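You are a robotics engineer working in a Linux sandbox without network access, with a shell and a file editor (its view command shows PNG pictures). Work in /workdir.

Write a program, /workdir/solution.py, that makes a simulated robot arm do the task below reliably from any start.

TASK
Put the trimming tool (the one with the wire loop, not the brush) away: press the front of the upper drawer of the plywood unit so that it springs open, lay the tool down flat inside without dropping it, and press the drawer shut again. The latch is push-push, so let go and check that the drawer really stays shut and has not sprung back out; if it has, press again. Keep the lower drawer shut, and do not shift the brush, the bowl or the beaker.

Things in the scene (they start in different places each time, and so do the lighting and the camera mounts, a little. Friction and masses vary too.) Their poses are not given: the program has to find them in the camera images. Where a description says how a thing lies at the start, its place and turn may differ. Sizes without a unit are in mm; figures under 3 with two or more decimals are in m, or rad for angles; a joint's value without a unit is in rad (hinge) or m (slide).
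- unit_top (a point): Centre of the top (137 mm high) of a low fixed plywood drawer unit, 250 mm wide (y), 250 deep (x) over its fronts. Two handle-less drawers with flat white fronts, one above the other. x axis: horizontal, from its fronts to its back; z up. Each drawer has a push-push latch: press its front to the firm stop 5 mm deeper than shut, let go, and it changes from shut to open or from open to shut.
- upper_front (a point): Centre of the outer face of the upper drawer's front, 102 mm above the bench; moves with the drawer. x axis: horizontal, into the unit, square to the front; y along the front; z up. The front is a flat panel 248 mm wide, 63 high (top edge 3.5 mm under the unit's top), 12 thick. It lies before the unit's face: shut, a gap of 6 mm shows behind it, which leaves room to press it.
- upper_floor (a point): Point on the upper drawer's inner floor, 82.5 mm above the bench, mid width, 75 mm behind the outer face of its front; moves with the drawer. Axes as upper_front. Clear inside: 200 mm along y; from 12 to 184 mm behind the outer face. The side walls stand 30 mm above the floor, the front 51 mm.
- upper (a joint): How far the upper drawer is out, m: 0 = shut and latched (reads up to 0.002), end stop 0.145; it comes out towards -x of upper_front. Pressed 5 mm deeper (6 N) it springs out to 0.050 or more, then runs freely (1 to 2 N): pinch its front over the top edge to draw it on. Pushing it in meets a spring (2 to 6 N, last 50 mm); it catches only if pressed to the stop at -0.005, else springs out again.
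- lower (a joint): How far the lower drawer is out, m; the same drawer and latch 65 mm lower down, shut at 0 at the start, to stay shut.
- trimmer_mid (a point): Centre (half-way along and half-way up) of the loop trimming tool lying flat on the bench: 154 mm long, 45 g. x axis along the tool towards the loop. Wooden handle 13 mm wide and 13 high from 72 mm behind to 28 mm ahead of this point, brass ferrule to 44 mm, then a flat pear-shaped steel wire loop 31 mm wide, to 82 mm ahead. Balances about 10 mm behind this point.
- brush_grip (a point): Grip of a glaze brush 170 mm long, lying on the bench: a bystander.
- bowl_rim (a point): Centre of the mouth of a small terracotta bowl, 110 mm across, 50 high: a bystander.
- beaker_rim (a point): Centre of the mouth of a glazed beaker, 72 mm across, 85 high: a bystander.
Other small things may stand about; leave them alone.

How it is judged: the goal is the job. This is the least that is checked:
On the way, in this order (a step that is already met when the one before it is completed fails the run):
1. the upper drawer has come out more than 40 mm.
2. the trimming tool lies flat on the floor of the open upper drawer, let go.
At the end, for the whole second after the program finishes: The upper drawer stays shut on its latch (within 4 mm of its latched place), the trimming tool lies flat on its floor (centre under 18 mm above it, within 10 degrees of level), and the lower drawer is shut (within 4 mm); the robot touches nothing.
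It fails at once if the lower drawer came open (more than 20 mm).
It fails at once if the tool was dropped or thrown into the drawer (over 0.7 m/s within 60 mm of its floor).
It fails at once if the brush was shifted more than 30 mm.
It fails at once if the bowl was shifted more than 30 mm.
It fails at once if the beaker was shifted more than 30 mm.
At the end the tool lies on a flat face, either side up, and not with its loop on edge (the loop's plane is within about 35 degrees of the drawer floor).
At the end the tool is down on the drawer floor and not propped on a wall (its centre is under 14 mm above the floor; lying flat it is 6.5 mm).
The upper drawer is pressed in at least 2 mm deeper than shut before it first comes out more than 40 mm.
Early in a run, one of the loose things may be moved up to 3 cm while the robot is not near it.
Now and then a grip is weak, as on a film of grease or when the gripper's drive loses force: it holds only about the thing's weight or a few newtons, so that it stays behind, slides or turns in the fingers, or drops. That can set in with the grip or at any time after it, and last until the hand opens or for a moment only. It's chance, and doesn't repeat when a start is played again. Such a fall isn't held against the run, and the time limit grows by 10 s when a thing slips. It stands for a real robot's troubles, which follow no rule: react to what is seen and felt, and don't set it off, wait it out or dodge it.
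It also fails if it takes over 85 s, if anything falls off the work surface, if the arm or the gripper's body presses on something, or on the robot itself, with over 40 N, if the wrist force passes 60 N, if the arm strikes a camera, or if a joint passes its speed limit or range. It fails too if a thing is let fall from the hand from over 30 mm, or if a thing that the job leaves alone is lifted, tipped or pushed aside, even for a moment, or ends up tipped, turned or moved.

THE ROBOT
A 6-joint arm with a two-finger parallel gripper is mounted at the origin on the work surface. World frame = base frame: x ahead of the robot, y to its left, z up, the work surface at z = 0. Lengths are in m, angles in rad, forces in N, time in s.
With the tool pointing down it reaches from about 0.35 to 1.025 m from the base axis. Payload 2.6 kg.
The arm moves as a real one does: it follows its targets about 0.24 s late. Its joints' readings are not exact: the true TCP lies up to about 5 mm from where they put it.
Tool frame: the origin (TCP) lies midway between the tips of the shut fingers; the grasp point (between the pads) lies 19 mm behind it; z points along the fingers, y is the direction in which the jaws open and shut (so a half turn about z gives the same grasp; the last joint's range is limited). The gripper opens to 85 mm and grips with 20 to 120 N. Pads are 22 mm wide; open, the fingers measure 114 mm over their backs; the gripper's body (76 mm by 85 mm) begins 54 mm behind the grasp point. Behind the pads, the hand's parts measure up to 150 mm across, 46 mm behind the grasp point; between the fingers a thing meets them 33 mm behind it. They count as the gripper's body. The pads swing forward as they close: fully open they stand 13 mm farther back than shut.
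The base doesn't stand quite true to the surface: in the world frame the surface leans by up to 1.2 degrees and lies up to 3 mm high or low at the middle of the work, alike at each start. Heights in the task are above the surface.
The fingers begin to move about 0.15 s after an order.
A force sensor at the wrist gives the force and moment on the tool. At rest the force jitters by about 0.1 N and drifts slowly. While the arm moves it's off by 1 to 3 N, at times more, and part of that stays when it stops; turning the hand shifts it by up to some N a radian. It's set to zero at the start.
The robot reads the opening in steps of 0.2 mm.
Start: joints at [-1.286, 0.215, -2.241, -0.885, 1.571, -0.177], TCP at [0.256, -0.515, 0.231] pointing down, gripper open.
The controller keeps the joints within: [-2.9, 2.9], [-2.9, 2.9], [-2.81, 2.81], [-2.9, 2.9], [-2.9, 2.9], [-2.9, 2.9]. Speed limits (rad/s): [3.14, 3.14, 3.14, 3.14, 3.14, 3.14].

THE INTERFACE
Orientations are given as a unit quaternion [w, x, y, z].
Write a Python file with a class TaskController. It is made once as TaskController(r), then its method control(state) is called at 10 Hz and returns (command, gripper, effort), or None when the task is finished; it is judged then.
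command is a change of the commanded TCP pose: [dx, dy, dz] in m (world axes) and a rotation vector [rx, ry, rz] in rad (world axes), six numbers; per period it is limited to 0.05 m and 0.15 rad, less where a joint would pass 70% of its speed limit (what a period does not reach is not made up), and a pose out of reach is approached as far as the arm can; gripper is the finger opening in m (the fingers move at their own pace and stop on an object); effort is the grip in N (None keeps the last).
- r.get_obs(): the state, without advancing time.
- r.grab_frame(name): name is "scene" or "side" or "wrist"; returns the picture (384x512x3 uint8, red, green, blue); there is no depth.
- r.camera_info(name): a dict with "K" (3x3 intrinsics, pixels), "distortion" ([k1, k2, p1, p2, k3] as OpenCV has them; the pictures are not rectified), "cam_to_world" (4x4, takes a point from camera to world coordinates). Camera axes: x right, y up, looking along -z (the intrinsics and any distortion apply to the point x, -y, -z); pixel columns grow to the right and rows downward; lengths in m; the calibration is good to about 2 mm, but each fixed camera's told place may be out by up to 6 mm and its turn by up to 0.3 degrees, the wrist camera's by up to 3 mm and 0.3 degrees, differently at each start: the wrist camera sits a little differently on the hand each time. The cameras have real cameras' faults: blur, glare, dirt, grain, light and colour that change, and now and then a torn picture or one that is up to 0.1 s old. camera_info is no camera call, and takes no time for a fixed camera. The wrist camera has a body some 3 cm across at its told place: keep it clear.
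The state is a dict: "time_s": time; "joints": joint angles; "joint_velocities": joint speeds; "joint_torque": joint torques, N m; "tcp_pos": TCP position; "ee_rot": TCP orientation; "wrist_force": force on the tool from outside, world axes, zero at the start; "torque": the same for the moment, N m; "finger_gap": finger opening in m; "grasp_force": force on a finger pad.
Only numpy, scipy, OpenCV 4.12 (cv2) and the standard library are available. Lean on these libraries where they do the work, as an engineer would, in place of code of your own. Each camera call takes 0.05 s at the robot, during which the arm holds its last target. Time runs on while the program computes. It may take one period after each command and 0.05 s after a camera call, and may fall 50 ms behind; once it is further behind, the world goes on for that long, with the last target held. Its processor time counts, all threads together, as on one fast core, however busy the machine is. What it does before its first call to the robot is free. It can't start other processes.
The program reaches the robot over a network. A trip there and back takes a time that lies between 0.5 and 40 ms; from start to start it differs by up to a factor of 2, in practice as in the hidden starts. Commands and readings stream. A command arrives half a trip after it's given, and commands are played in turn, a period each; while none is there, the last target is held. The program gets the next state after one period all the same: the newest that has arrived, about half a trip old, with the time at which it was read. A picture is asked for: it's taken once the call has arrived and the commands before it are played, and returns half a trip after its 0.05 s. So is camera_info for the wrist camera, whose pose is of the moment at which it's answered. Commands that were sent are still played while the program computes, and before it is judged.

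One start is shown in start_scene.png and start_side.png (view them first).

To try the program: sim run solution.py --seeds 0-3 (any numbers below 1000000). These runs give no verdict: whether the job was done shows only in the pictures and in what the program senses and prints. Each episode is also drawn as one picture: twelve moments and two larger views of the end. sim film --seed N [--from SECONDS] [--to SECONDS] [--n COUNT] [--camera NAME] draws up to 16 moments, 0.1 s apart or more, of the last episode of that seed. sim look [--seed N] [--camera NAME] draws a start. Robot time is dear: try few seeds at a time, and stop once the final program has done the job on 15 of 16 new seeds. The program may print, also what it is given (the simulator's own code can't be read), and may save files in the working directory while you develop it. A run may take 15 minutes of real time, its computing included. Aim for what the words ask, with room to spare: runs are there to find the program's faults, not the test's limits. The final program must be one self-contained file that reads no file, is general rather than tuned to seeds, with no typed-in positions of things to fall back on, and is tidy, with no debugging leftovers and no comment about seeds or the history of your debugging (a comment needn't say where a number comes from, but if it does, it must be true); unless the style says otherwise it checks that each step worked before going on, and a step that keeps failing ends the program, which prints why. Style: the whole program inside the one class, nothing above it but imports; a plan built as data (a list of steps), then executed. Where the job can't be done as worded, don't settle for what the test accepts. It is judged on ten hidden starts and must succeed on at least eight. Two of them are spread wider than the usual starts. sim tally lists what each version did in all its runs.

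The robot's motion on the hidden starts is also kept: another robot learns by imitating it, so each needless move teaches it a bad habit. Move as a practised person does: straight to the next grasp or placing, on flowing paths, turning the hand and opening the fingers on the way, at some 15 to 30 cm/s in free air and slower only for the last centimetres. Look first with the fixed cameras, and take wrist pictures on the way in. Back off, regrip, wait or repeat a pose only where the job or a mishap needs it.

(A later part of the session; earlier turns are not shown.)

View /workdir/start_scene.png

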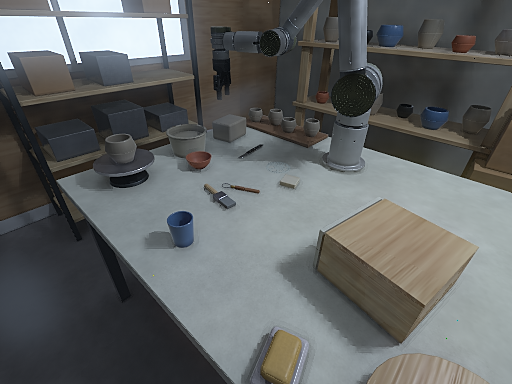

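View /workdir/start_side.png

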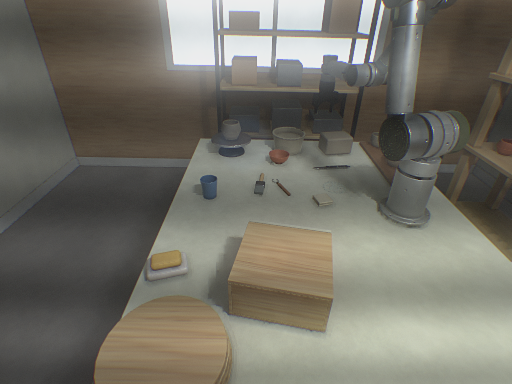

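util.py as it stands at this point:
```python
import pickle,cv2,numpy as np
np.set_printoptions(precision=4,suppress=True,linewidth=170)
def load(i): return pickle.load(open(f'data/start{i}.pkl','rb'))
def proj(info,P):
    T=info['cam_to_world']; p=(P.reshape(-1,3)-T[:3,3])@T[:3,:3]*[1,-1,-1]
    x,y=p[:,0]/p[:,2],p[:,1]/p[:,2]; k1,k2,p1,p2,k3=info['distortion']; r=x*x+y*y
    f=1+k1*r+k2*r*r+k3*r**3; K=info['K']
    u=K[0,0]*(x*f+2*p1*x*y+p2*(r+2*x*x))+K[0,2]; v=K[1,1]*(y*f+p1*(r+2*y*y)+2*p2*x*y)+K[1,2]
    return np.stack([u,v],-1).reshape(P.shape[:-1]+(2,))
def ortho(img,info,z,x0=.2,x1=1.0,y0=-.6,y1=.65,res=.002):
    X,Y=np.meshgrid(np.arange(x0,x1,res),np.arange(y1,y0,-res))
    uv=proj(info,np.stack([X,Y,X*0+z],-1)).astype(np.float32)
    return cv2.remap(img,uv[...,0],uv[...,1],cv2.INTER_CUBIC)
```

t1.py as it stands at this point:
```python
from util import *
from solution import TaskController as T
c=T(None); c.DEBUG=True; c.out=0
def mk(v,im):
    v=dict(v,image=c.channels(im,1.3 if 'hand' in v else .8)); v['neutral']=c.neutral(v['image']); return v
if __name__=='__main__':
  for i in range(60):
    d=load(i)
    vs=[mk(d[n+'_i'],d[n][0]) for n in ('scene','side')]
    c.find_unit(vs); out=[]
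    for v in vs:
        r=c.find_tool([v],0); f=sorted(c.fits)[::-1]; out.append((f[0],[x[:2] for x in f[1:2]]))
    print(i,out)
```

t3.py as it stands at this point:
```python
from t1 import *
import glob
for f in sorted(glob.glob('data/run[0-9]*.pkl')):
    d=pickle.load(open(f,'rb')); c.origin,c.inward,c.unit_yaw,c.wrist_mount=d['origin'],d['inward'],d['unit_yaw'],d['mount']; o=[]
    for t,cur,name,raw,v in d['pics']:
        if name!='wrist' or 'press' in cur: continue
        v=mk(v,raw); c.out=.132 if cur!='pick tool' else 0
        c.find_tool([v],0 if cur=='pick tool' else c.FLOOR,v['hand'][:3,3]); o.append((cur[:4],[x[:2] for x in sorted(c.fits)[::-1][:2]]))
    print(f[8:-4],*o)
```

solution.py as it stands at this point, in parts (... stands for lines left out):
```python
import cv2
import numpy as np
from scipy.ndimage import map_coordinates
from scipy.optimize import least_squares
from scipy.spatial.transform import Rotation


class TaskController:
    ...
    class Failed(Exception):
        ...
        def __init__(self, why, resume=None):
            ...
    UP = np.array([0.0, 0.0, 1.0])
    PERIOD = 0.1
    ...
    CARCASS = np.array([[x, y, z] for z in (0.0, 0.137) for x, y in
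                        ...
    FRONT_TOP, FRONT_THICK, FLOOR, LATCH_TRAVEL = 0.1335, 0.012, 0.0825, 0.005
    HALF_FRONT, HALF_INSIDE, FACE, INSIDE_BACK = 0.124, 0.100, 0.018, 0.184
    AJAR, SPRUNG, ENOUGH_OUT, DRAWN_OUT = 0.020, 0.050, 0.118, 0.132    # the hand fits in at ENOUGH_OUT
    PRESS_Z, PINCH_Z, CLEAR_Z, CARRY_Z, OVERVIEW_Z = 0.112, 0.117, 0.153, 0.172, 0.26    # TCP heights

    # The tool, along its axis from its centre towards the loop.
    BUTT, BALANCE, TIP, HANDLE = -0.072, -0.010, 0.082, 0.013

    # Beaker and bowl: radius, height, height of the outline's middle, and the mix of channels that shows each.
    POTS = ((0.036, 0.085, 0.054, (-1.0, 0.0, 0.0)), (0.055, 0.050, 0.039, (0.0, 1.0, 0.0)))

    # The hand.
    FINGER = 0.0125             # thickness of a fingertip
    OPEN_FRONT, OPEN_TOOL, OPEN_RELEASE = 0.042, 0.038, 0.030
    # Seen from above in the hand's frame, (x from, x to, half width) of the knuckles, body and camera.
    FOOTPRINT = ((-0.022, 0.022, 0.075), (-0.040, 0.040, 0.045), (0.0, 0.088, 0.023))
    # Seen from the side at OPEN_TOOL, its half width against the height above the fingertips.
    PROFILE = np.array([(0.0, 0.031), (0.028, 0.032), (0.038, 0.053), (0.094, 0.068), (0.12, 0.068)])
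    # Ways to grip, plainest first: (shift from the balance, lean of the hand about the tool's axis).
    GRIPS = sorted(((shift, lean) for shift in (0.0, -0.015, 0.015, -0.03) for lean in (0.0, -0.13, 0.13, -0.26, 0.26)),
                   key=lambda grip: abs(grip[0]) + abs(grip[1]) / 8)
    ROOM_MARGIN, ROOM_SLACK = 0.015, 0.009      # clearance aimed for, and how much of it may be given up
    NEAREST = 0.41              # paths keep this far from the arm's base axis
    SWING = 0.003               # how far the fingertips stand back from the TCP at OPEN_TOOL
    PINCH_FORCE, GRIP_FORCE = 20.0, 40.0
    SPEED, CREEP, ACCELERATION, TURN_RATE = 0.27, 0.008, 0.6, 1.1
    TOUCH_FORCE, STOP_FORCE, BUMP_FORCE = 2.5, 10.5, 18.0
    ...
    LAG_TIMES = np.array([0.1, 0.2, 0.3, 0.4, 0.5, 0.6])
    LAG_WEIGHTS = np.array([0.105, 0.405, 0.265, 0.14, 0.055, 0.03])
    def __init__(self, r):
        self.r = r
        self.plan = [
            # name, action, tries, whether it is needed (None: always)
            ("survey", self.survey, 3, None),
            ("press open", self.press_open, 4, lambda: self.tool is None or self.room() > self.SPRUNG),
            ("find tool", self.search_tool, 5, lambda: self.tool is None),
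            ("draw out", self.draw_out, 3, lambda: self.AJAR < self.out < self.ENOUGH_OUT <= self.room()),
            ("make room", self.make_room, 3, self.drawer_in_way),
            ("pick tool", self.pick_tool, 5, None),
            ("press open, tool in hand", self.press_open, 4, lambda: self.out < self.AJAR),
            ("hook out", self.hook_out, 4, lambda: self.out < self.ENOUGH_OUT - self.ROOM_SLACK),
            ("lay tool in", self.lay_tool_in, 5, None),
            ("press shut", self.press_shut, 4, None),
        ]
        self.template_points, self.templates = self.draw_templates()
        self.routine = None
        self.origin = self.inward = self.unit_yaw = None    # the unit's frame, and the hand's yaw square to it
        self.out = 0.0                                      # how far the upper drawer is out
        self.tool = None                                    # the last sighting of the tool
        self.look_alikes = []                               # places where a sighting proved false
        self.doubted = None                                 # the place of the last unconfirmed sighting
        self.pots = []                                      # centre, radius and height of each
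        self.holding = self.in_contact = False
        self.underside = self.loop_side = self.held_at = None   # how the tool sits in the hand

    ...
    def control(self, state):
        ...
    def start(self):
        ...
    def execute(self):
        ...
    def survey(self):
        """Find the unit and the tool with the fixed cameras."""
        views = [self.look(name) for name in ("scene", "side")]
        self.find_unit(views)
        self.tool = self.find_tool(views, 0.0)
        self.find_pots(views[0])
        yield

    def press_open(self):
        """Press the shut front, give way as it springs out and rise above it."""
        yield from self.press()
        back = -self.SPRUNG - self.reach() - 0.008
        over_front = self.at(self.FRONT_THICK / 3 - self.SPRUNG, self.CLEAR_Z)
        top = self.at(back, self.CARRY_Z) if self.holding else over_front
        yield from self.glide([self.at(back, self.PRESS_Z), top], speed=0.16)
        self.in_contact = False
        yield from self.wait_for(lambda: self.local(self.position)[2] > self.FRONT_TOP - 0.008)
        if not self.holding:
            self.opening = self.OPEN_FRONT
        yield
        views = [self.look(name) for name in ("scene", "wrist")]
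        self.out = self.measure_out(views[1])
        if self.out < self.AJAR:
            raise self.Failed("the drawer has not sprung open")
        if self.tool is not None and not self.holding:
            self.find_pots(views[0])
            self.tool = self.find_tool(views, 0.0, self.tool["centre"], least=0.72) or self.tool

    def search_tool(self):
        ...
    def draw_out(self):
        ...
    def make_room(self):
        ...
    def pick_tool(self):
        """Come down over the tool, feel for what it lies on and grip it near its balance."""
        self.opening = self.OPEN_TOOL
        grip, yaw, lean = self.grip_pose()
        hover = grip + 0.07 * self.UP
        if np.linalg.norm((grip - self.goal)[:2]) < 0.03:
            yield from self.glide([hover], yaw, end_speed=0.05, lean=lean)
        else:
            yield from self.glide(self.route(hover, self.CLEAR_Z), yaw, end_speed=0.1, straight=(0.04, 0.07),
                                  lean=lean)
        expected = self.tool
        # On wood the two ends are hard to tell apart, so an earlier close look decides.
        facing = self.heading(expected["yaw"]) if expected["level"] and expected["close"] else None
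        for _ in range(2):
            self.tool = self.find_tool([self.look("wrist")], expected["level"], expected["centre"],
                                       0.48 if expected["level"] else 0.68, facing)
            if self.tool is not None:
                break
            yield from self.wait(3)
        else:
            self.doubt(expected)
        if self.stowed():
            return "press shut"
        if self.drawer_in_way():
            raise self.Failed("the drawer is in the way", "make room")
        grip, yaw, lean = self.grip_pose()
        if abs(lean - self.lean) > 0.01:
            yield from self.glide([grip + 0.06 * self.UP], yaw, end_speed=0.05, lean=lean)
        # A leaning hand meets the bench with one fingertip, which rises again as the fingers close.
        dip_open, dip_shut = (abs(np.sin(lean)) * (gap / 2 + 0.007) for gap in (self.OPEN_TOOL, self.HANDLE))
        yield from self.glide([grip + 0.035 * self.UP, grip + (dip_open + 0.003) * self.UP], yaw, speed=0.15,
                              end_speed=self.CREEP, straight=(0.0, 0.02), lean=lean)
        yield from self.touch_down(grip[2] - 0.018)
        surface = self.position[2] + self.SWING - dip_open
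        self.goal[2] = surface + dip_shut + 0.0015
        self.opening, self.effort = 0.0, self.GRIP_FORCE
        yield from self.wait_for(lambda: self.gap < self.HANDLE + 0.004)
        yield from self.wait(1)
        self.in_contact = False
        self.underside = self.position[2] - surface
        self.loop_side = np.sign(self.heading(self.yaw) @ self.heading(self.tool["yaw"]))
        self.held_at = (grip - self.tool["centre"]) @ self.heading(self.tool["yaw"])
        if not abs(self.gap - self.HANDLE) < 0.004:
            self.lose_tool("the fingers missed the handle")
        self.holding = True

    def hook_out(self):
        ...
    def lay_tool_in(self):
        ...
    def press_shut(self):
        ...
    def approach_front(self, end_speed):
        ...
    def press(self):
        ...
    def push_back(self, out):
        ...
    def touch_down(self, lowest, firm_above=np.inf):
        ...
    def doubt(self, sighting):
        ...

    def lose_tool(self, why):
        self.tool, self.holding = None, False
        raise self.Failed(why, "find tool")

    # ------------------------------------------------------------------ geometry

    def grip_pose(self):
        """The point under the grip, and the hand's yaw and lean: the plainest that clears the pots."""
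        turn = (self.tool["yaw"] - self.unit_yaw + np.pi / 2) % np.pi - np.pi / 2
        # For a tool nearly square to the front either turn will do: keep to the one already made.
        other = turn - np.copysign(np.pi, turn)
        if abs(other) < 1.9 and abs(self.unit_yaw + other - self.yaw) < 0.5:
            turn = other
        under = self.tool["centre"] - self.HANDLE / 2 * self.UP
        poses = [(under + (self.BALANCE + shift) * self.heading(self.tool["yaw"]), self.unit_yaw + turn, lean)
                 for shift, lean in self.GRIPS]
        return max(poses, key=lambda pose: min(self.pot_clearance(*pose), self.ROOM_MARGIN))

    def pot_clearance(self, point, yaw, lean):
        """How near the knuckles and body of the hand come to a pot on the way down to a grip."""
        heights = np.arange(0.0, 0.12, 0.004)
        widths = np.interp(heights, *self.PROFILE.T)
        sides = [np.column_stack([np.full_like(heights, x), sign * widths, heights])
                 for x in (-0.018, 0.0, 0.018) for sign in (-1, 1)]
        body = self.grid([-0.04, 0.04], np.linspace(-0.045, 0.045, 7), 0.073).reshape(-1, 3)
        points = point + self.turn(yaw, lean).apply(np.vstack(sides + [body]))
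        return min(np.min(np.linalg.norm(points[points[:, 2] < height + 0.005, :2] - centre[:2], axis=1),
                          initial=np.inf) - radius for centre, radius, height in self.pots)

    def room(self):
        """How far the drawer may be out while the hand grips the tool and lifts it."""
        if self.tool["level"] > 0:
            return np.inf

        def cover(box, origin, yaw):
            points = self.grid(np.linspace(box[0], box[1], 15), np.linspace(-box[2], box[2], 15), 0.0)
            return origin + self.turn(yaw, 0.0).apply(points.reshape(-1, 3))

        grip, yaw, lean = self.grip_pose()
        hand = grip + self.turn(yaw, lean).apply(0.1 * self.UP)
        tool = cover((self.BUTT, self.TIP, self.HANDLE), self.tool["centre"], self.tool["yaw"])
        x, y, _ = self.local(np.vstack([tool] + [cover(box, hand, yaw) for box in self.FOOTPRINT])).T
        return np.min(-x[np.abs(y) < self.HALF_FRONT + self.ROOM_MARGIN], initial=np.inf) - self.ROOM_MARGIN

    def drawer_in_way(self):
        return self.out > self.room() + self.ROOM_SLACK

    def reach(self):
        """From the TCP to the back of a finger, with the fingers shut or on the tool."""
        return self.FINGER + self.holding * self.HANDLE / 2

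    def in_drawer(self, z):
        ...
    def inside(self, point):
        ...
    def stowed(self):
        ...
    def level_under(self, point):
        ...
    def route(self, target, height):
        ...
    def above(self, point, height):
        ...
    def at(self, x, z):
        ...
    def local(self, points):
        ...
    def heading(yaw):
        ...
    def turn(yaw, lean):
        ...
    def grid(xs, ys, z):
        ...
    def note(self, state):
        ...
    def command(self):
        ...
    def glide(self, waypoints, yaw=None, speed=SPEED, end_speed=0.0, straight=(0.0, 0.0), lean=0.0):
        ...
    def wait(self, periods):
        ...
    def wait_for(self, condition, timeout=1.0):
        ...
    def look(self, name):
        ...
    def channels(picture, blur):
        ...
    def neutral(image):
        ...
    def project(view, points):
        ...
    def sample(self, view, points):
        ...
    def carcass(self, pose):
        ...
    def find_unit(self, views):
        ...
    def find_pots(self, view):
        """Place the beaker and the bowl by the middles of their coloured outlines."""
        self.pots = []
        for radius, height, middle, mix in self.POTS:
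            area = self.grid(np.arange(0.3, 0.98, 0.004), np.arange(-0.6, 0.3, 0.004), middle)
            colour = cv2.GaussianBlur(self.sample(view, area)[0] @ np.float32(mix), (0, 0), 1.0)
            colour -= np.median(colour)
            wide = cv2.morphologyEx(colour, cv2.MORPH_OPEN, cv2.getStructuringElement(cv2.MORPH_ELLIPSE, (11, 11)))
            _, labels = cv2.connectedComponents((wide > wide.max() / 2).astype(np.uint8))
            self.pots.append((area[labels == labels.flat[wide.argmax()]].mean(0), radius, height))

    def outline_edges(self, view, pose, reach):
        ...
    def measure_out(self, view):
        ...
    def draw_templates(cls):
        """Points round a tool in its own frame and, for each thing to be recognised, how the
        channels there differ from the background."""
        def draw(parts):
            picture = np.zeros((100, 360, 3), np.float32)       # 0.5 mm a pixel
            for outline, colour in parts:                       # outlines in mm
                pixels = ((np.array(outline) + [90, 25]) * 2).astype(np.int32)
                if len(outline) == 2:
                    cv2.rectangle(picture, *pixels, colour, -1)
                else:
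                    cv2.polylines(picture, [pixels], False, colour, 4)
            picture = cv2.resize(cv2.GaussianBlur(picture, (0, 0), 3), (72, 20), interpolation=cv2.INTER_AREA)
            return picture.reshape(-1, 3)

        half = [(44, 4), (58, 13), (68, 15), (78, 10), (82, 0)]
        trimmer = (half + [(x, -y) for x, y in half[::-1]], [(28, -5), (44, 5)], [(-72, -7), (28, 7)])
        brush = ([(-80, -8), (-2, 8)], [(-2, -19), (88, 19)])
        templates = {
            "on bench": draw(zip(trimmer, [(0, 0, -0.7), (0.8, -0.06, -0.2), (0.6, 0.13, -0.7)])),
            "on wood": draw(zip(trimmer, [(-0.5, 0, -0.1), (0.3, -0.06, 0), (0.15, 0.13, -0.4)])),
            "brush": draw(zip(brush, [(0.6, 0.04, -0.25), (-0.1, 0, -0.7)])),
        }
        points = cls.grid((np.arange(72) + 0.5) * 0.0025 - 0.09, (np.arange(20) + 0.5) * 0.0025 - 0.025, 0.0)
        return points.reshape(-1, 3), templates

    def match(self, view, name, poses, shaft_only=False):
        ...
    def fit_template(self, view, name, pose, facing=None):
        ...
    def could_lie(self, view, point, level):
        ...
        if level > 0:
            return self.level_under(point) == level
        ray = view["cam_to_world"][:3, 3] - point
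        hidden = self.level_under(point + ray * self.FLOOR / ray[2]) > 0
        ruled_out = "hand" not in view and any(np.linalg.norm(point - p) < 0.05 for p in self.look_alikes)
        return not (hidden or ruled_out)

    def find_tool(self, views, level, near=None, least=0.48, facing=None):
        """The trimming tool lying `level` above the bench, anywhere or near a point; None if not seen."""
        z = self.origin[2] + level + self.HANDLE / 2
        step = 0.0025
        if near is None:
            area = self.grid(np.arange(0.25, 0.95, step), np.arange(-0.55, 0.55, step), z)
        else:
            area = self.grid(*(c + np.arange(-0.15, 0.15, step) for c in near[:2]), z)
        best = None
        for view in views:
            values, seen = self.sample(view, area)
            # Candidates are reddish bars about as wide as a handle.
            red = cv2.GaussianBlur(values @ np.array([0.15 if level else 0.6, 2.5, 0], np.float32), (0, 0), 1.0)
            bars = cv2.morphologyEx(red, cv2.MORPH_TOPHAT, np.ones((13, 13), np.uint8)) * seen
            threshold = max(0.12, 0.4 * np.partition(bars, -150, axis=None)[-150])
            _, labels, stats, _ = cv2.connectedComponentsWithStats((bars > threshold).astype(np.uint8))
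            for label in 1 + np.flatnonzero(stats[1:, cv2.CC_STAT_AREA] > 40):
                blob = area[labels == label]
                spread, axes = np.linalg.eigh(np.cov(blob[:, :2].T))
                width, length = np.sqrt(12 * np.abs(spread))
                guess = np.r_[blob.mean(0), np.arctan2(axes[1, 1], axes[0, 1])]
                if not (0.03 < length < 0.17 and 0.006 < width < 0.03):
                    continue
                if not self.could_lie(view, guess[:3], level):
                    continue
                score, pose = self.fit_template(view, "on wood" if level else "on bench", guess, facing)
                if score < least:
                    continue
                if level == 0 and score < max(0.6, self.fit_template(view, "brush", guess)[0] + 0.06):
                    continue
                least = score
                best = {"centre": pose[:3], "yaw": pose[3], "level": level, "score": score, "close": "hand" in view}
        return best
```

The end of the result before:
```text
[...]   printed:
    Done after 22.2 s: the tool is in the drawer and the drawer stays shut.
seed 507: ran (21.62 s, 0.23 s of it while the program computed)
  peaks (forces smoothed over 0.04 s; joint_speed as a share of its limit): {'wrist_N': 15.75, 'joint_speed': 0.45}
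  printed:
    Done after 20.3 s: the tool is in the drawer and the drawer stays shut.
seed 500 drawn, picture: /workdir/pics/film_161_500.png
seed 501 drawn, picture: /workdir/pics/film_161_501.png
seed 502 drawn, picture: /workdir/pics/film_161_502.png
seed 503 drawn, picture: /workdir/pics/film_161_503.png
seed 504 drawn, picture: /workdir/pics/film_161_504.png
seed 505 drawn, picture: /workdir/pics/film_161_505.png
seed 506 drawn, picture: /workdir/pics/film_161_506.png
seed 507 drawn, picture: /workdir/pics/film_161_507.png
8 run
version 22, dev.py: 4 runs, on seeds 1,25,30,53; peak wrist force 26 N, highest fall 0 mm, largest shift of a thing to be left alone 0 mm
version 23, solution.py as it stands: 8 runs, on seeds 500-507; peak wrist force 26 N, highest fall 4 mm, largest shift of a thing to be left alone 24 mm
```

```bash
cd /workdir && cat > mont.py <<'P'
import sys,glob,cv2,numpy as np
rows=[]
for sd in sys.argv[1:]:
    f=max(glob.glob(f'pics/film_*_{sd}.png'),key=lambda p:int(p.split('_')[1])); im=cv2.imread(f)
    T=lambda k:im[k//4*225:k//4*225+225,k%4*300:k%4*300+300]
    df=lambda a,b:np.clip(cv2.absdiff(T(a),T(b)).astype(int)*4,0,255).astype(np.uint8)
    r=np.hstack([T(0),T(9),T(11),df(0,2),df(2,11)]).copy(); cv2.putText(r,sd,(5,215),0,.7,(255,0,255),2); rows.append(r)
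cv2.imwrite('o.png',np.vstack(rows))
P
python3 mont.py 500 501 502 503 504 505 506 507; sim tally --help | head -20
```

View /workdir/o.png

```text
usage: sim tally [-h] [program]

positional arguments:
  program

options:
  -h, --help  show this help message and exit
```

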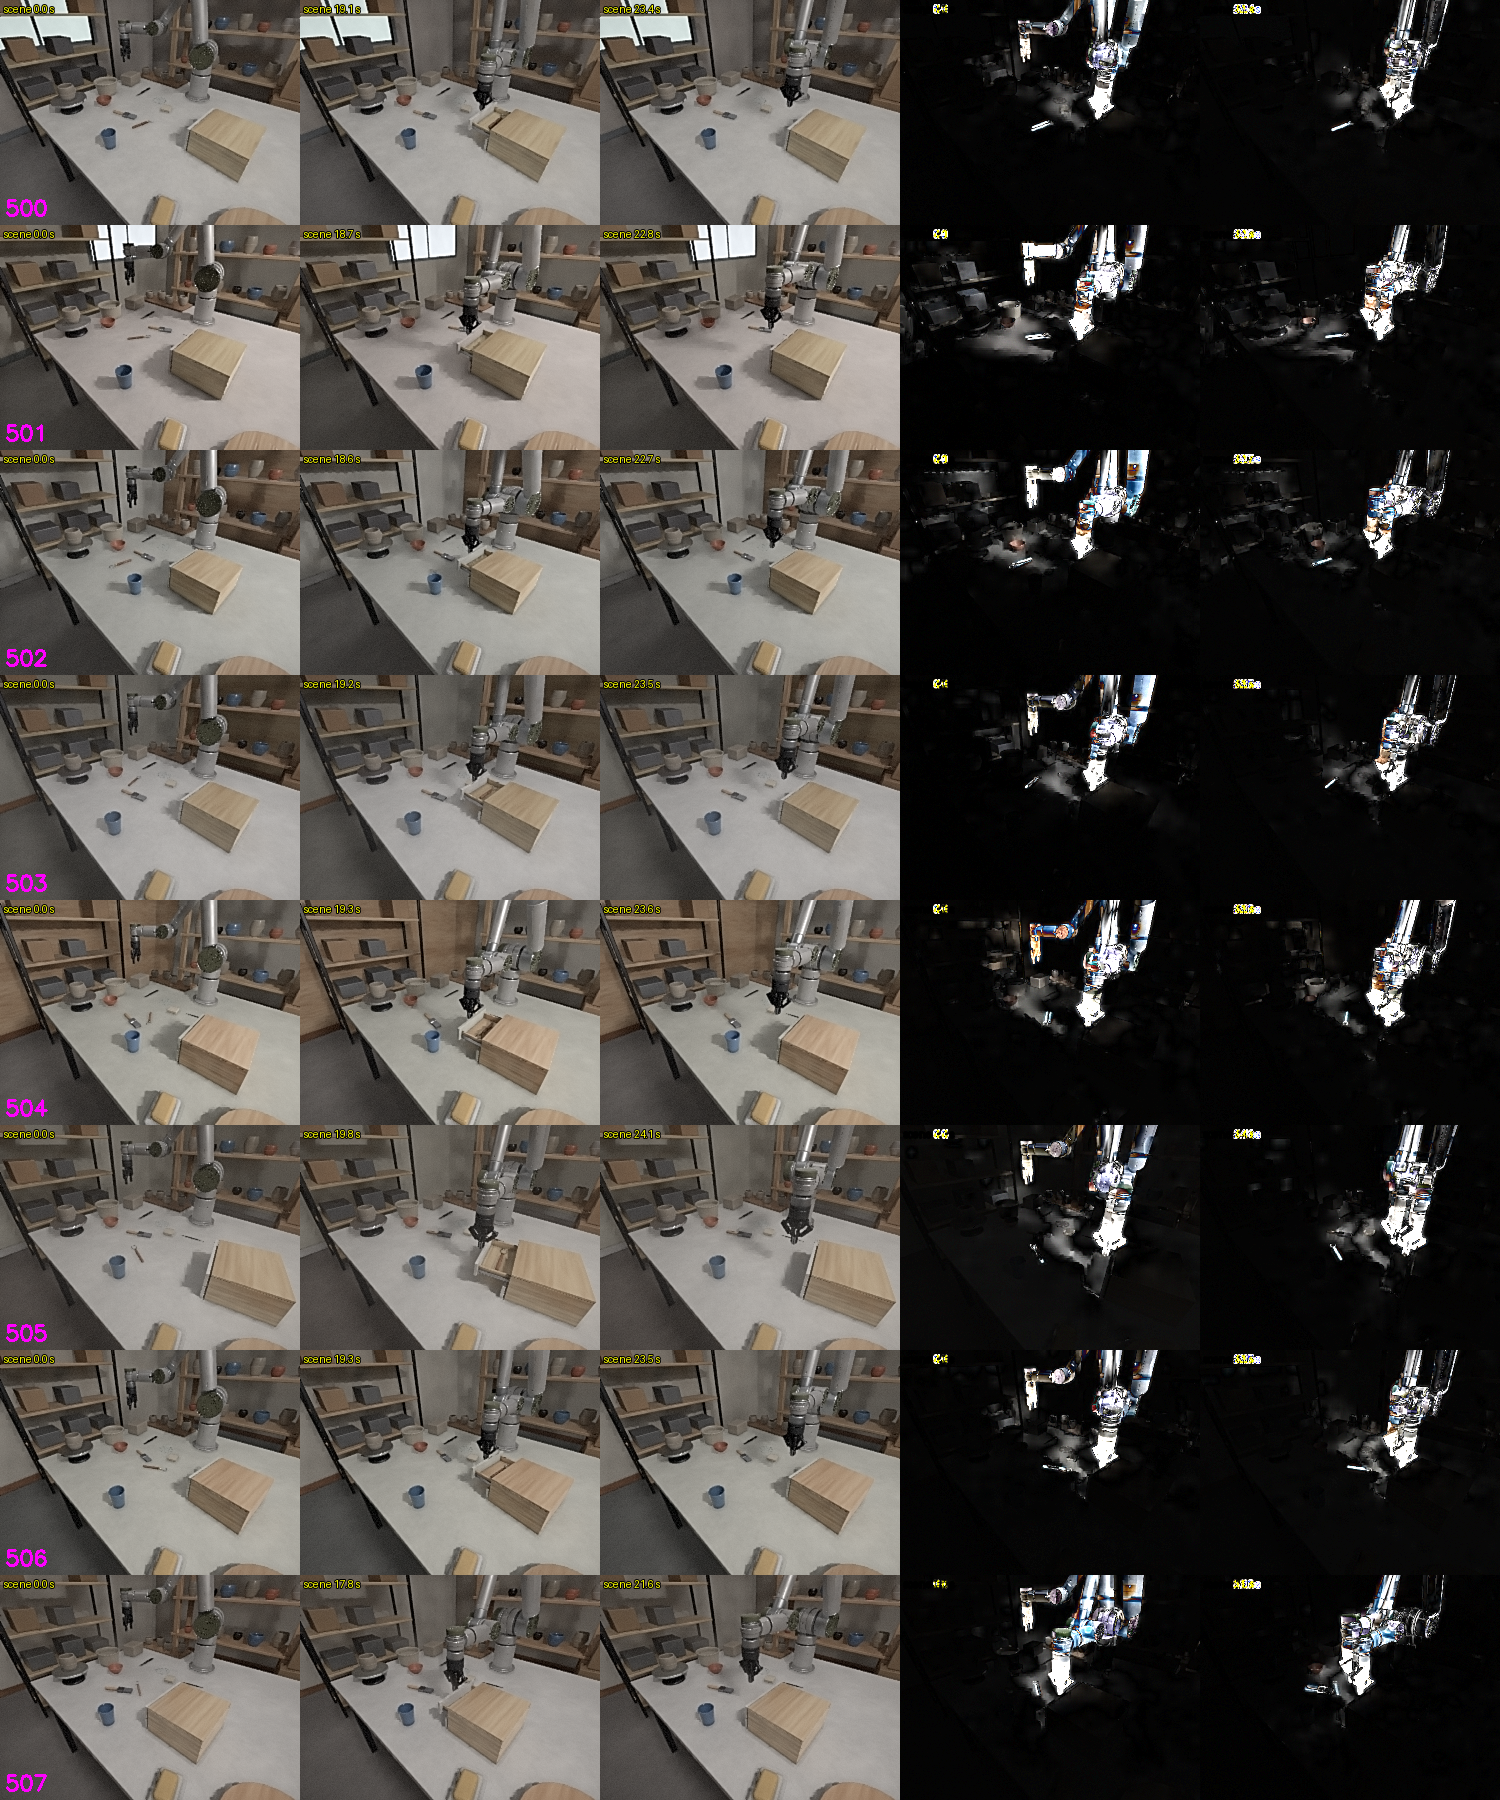

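```bash
cd /workdir && sim film --seed 507 --from 7 --to 11.5 --n 16 --camera wrist
```

```text
picture: /workdir/pics/part_4_507.png
```

View /workdir/pics/part_4_507.png

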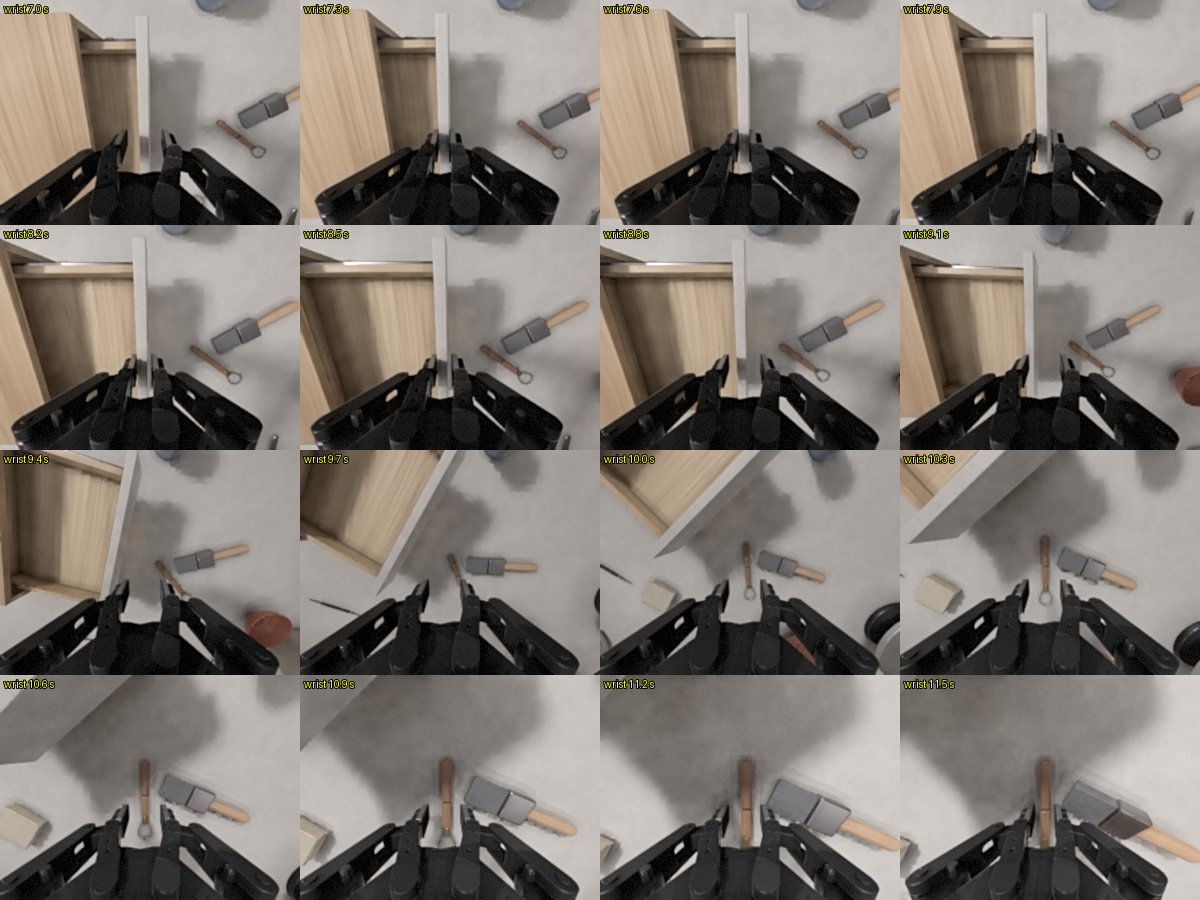

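```bash
cd /workdir && python3 - <<'P'
from util import *
print(pickle.load(open('data/run25.pkl','rb'))['mount'].round(3))
s=open('solution.py').read()
def rep(a,b):
    global s
    assert s.count(a)==1,a
    s=s.replace(a,b)
def between(a,b,new):
    global s
    i=s.index(a); j=s.index(b,i); s=s[:i]+new+s[j:]
between("    # Beaker and bowl:","    # The hand.",'''    # The pots: radius, height, height of the outline's middle, and the mix of channels that shows each.
    POTS = {"beaker": (0.036, 0.085, 0.054, (-1.0, 0.0, 0.0)), "bowl": (0.055, 0.050, 0.039, (0.0, 1.0, 0.0))}
    # The brush's handle and head, along its axis: (from, to, half width).
    BRUSH = ((-0.080, -0.002, 0.008), (-0.002, 0.088, 0.019))

''')
between("    # Seen from above in the hand's frame","    NEAREST =",'''    # Fingertips, links, knuckles, body and camera at OPEN_TOOL: (x from, x to, half width, height above the tips).
    HAND = np.array([(-0.011, 0.011, 0.032, -np.inf), (-0.018, 0.018, 0.060, 0.030), (-0.022, 0.022, 0.075, 0.060),
                     (-0.040, 0.040, 0.045, 0.073), (0.0, 0.088, 0.023, 0.098)])
    # Ways to grip, plainest first: along the tool from its balance, to one side of it, and the hand's lean about it.
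    GRIPS = sorted(product((0.0, -0.015, 0.015, 0.027, -0.03), (0.0, -0.006, 0.006), (0.0, -0.13, 0.13, -0.26, 0.26)),
                   key=lambda grip: np.abs(grip) @ (1, 2, 0.2))
    BERTH = 0.010               # clearance aimed for from the bystanders
    ROOM_MARGIN, ROOM_SLACK = 0.015, 0.009      # clearance aimed for from the drawer, and how much may be given up
''')
rep("import cv2\n","from itertools import product\n\nimport cv2\n")
rep('''        self.pots = []                                      # centre, radius and height of each
''','''        self.bystanders = {}                                # points on each, by name
''')
rep('''        self.find_pots(views[0])
        yield
''','''        self.find_pots(views[0])
        self.find_brush(views)
        yield
''')
rep('''            self.tool = self.find_tool([self.look("wrist")], expected["level"], expected["centre"],
                                       0.48 if expected["level"] else 0.68, facing)
''','''            views = [self.look("wrist")]
            self.find_brush(views, expected["centre"])
            self.tool = self.find_tool(views, expected["level"], expected["centre"],
                                       0.48 if expected["level"] else 0.68, facing)
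''')
between("    def grip_pose(self):","    def drawer_in_way",'''    def grip_pose(self):
        """The point under the grip, and the hand's yaw and lean: the plainest that clears the bystanders."""
        turn = (self.tool["yaw"] - self.unit_yaw + np.pi / 2) % np.pi - np.pi / 2
        # For a tool nearly square to the front either turn will do: keep to the one already made.
        other = turn - np.copysign(np.pi, turn)
        if abs(other) < 1.9 and abs(self.unit_yaw + other - self.yaw) < 0.5:
            turn = other
        options = []
        for along, aside, lean in self.GRIPS:
            offset = self.turn(self.tool["yaw"], 0.0).apply([self.BALANCE + along, aside, -self.HANDLE / 2])
            pose = self.tool["centre"] + offset, self.unit_yaw + turn, lean
            clearance = self.clearance(*pose)
            if clearance >= self.BERTH:
                return pose
            options.append((clearance, pose))
        return max(options, key=lambda option: option[0])[1]

    def clearance(self, point, yaw, lean):
        """How near the hand comes to a bystander on the way down to a grip; negative if they meet."""
        points = np.vstack(list(self.bystanders.values())) - point
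        x, y, z = self.turn(yaw, lean).apply(points, inverse=True).T
        back, front, side, bottom = self.HAND.T[..., None]
        return np.max([back - x, x - front, np.abs(y) - side, bottom - z], axis=0).min()

    def room(self):
        """How far the drawer may be out while the hand grips the tool and lifts it."""
        if self.tool["level"] > 0:
            return np.inf
        grip, yaw, lean = self.grip_pose()
        hand = grip + self.turn(yaw, lean).apply(0.1 * self.UP)
        tool = self.cover([(self.BUTT, self.TIP, self.HANDLE)], self.tool["centre"], self.tool["yaw"])
        x, y, _ = self.local(np.vstack([tool, self.cover(self.HAND[:, :3], hand, yaw)])).T
        return np.min(-x[np.abs(y) < self.HALF_FRONT + self.ROOM_MARGIN], initial=np.inf) - self.ROOM_MARGIN

    def cover(self, boxes, origin, yaw):
        """World points spread over level boxes (x from, x to, half width) of a turned frame."""
        points = [self.grid(np.linspace(a, b, 15), np.linspace(-side, side, 15), 0.0) for a, b, side in boxes]
        return origin + self.turn(yaw, 0.0).apply(np.reshape(points, (-1, 3)))

''')
rep('''        self.pots = []
        for radius, height, middle, mix in self.POTS:''','''        for name, (radius, height, middle, mix) in self.POTS.items():''')
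rep('''            self.pots.append((area[labels == labels.flat[wide.argmax()]].mean(0), radius, height))
''','''            foot = area[labels == labels.flat[wide.argmax()]].mean(0) * [1, 1, 0]
            ring = foot + radius * np.array([self.heading(a) for a in np.linspace(0, 2 * np.pi, 32)])
            self.bystanders[name] = np.vstack([ring + z * self.UP for z in np.linspace(0, height, 5)])

    def find_brush(self, views, near=None):
        """Place the brush where it shows best, if it shows at all."""
        fits = [self.fit_template(view, "brush", guess) for view in views for guess in self.bars(view, 0.0, near)]
        score, pose = max(fits, key=lambda fit: fit[0], default=(0.0, None))
        if score > 0.7:
            self.bystanders["brush"] = self.cover(self.BRUSH, pose[:3], pose[3])
''')
rep("        brush = ([(-80, -8), (-2, 8)], [(-2, -19), (88, 19)])\n","        brush = [np.rint(1000 * np.array([(a, -side), (b, side)])) for a, b, side in cls.BRUSH]\n")
i=s.index("    def find_tool(self"); s=s[:i]+'''    def bars(self, view, level, near):
        """Poses (x, y, z, yaw) of the reddish bars about as wide as a handle, anywhere or near a point."""
        z = self.origin[2] + level + self.HANDLE / 2
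        step = 0.0025
        if near is None:
            area = self.grid(np.arange(0.25, 0.95, step), np.arange(-0.55, 0.55, step), z)
        else:
            area = self.grid(*(c + np.arange(-0.2, 0.2, step) for c in near[:2]), z)
        values, seen = self.sample(view, area)
        red = cv2.GaussianBlur(values @ np.array([0.15 if level else 0.6, 2.5, 0], np.float32), (0, 0), 1.0)
        bars = cv2.morphologyEx(red, cv2.MORPH_TOPHAT, np.ones((13, 13), np.uint8)) * seen
        threshold = max(0.12, 0.4 * np.partition(bars, -150, axis=None)[-150])
        _, labels, stats, _ = cv2.connectedComponentsWithStats((bars > threshold).astype(np.uint8))
        for label in 1 + np.flatnonzero(stats[1:, cv2.CC_STAT_AREA] > 40):
            blob = area[labels == label]
            spread, axes = np.linalg.eigh(np.cov(blob[:, :2].T))
            width, length = np.sqrt(12 * np.abs(spread))
            if 0.03 < length < 0.17 and 0.006 < width < 0.03:
                yield np.r_[blob.mean(0), np.arctan2(axes[1, 1], axes[0, 1])]

    def find_tool(self, views, level, near=None, least=0.48, facing=None):
        """The trimming tool lying `level` above the bench, anywhere or near a point; None if not seen."""
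        best = None
        for view in views:
            for guess in self.bars(view, level, near):
                if not self.could_lie(view, guess[:3], level):
                    continue
                score, pose = self.fit_template(view, "on wood" if level else "on bench", guess, facing)
                if score < least:
                    continue
                if level == 0 and score < max(0.6, self.fit_template(view, "brush", guess)[0] + 0.06):
                    continue
                least = score
                best = {"centre": pose[:3], "yaw": pose[3], "level": level, "score": score, "close": "hand" in view}
        return best
'''
s=s.replace("np.arange(-0.2, 0.2, step) for c in near","np.arange(-0.15, 0.15, step) for c in near")
open('solution.py','w').write(s)
P
awk 'length>120' solution.py
cat > t13.py <<'P'
from t1 import *
import time,glob
c.yaw=0; ims=[]; S=[]
def draw(im,v,col):
    for k in ('brush',):
        if k in c.bystanders:
            for b in c.bystanders[k].reshape(2,15,15,3): cv2.polylines(im,[c.project(v,b[[0,0,-1,-1],[0,-1,-1,0]]).astype(np.int32)],True,col)
for i in range(60):
    d=load(i); vs=[mk(d[k+'_i'],d[k][0]) for k in ('scene','side')]; c.out=0; c.bystanders={}; c.find_unit(vs); c.tool=c.find_tool(vs,0); c.find_pots(vs[0])
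    F=[sorted([round(c.fit_template(v,'brush',g)[0],2) for g in c.bars(v,0,None)])[::-1][:2] for v in vs]
    t=time.process_time(); c.find_brush(vs); tb=time.process_time()-t
    if 'brush' not in c.bystanders or max(max(f,default=0) for f in F)<.76: print(i,F)
    im=d['scene'][0].copy(); draw(im,vs[0],(0,255,0)); ims.append(cv2.resize(im[130:260,150:330],None,fx=1,fy=1))
    T=dict(c.tool)
    for k in range(12):
        c.tool=dict(T,centre=T['centre']+.025*c.heading(k*np.pi/6)); t=time.process_time(); g=c.grip_pose(); tg=time.process_time()-t
        o=c.turn(T['yaw'],0).apply(g[0]-c.tool['centre'],inverse=True); S.append((i,o[0]+.01,o[1],g[2],c.clearance(*g),tg,c.clearance(c.tool['centre']-.01*c.heading(T['yaw'])-[0,0,.0065],g[1],0)))
S=np.array(S); print('along,aside,lean',(abs(S[:,1:4])>1e-4).mean(0),'plain<0',(S[:,6]<0).mean(),'min clear',S[:,4].min(),'t',S[:,5].max(),tb)
cv2.imwrite('o.png',np.vstack([np.hstack(ims[j:j+10]) for j in range(0,60,10)])[...,::-1])
ims=[]
for fn in sorted(glob.glob('data/run[0-9]*.pkl')):
    d=pickle.load(open(fn,'rb'))
    if 'mount' not in d: continue
    c.wrist_mount=d['mount']; c.origin,c.inward,c.unit_yaw=d['origin'],d['inward'],d['unit_yaw']; c.bystanders={}
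    P=[p for p in d['pics'] if p[1]=='pick tool']
    if not P: continue
    p=P[0]; v=mk(p[4],p[3]); t=c.find_tool([v],0)
    if t is None: continue
    c.find_brush([mk(q[4],q[3]) for q in d['pics'][:2]]); im=p[3].copy(); draw(im,v,(255,0,255))
    if 'brush' in c.bystanders and np.linalg.norm(c.bystanders['brush']-t['centre'],axis=1).min()>.11: continue
    c.bystanders={}; c.find_brush([v],t['centre']); draw(im,v,(0,255,0)); cv2.putText(im,fn[8:-4],(5,375),0,.7,(255,255,0),2); ims.append(im)
while len(ims)%4: ims.append(ims[0]*0)
cv2.imwrite('o2.png',np.vstack([np.hstack(ims[j:j+4]) for j in range(0,len(ims),4)])[...,::-1])
P
python3 t13.py
```

View /workdir/o.png

View /workdir/o2.png

```text
[[-0.001  0.96   0.279  0.071]
 [ 1.    -0.     0.003  0.007]
 [ 0.002  0.279 -0.96  -0.141]
 [ 0.     0.     0.     1.   ]]
6 [[np.float64(0.71), np.float64(0.62)], [np.float64(0.75), np.float64(0.57)]]
28 [[np.float64(0.52), np.float64(0.43)], [np.float64(0.74), np.float64(0.45)]]
42 [[np.float64(0.53), np.float64(0.38)], [np.float64(0.65), np.float64(0.53)]]
44 [[np.float64(0.49), np.float64(0.48)], [np.float64(0.63), np.float64(0.21)]]
45 [[np.float64(0.52), np.float64(0.44)], [np.float64(0.52), np.float64(0.37)]]
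59 [[np.float64(0.7), np.float64(0.57)], [np.float64(0.69), np.float64(0.58)]]
along,aside,lean [0.0375 0.0264 0.0167] plain<0 0.016666666666666666 min clear 0.005810123463775775 t 0.0038903830000016626 0.07903191999999848
```

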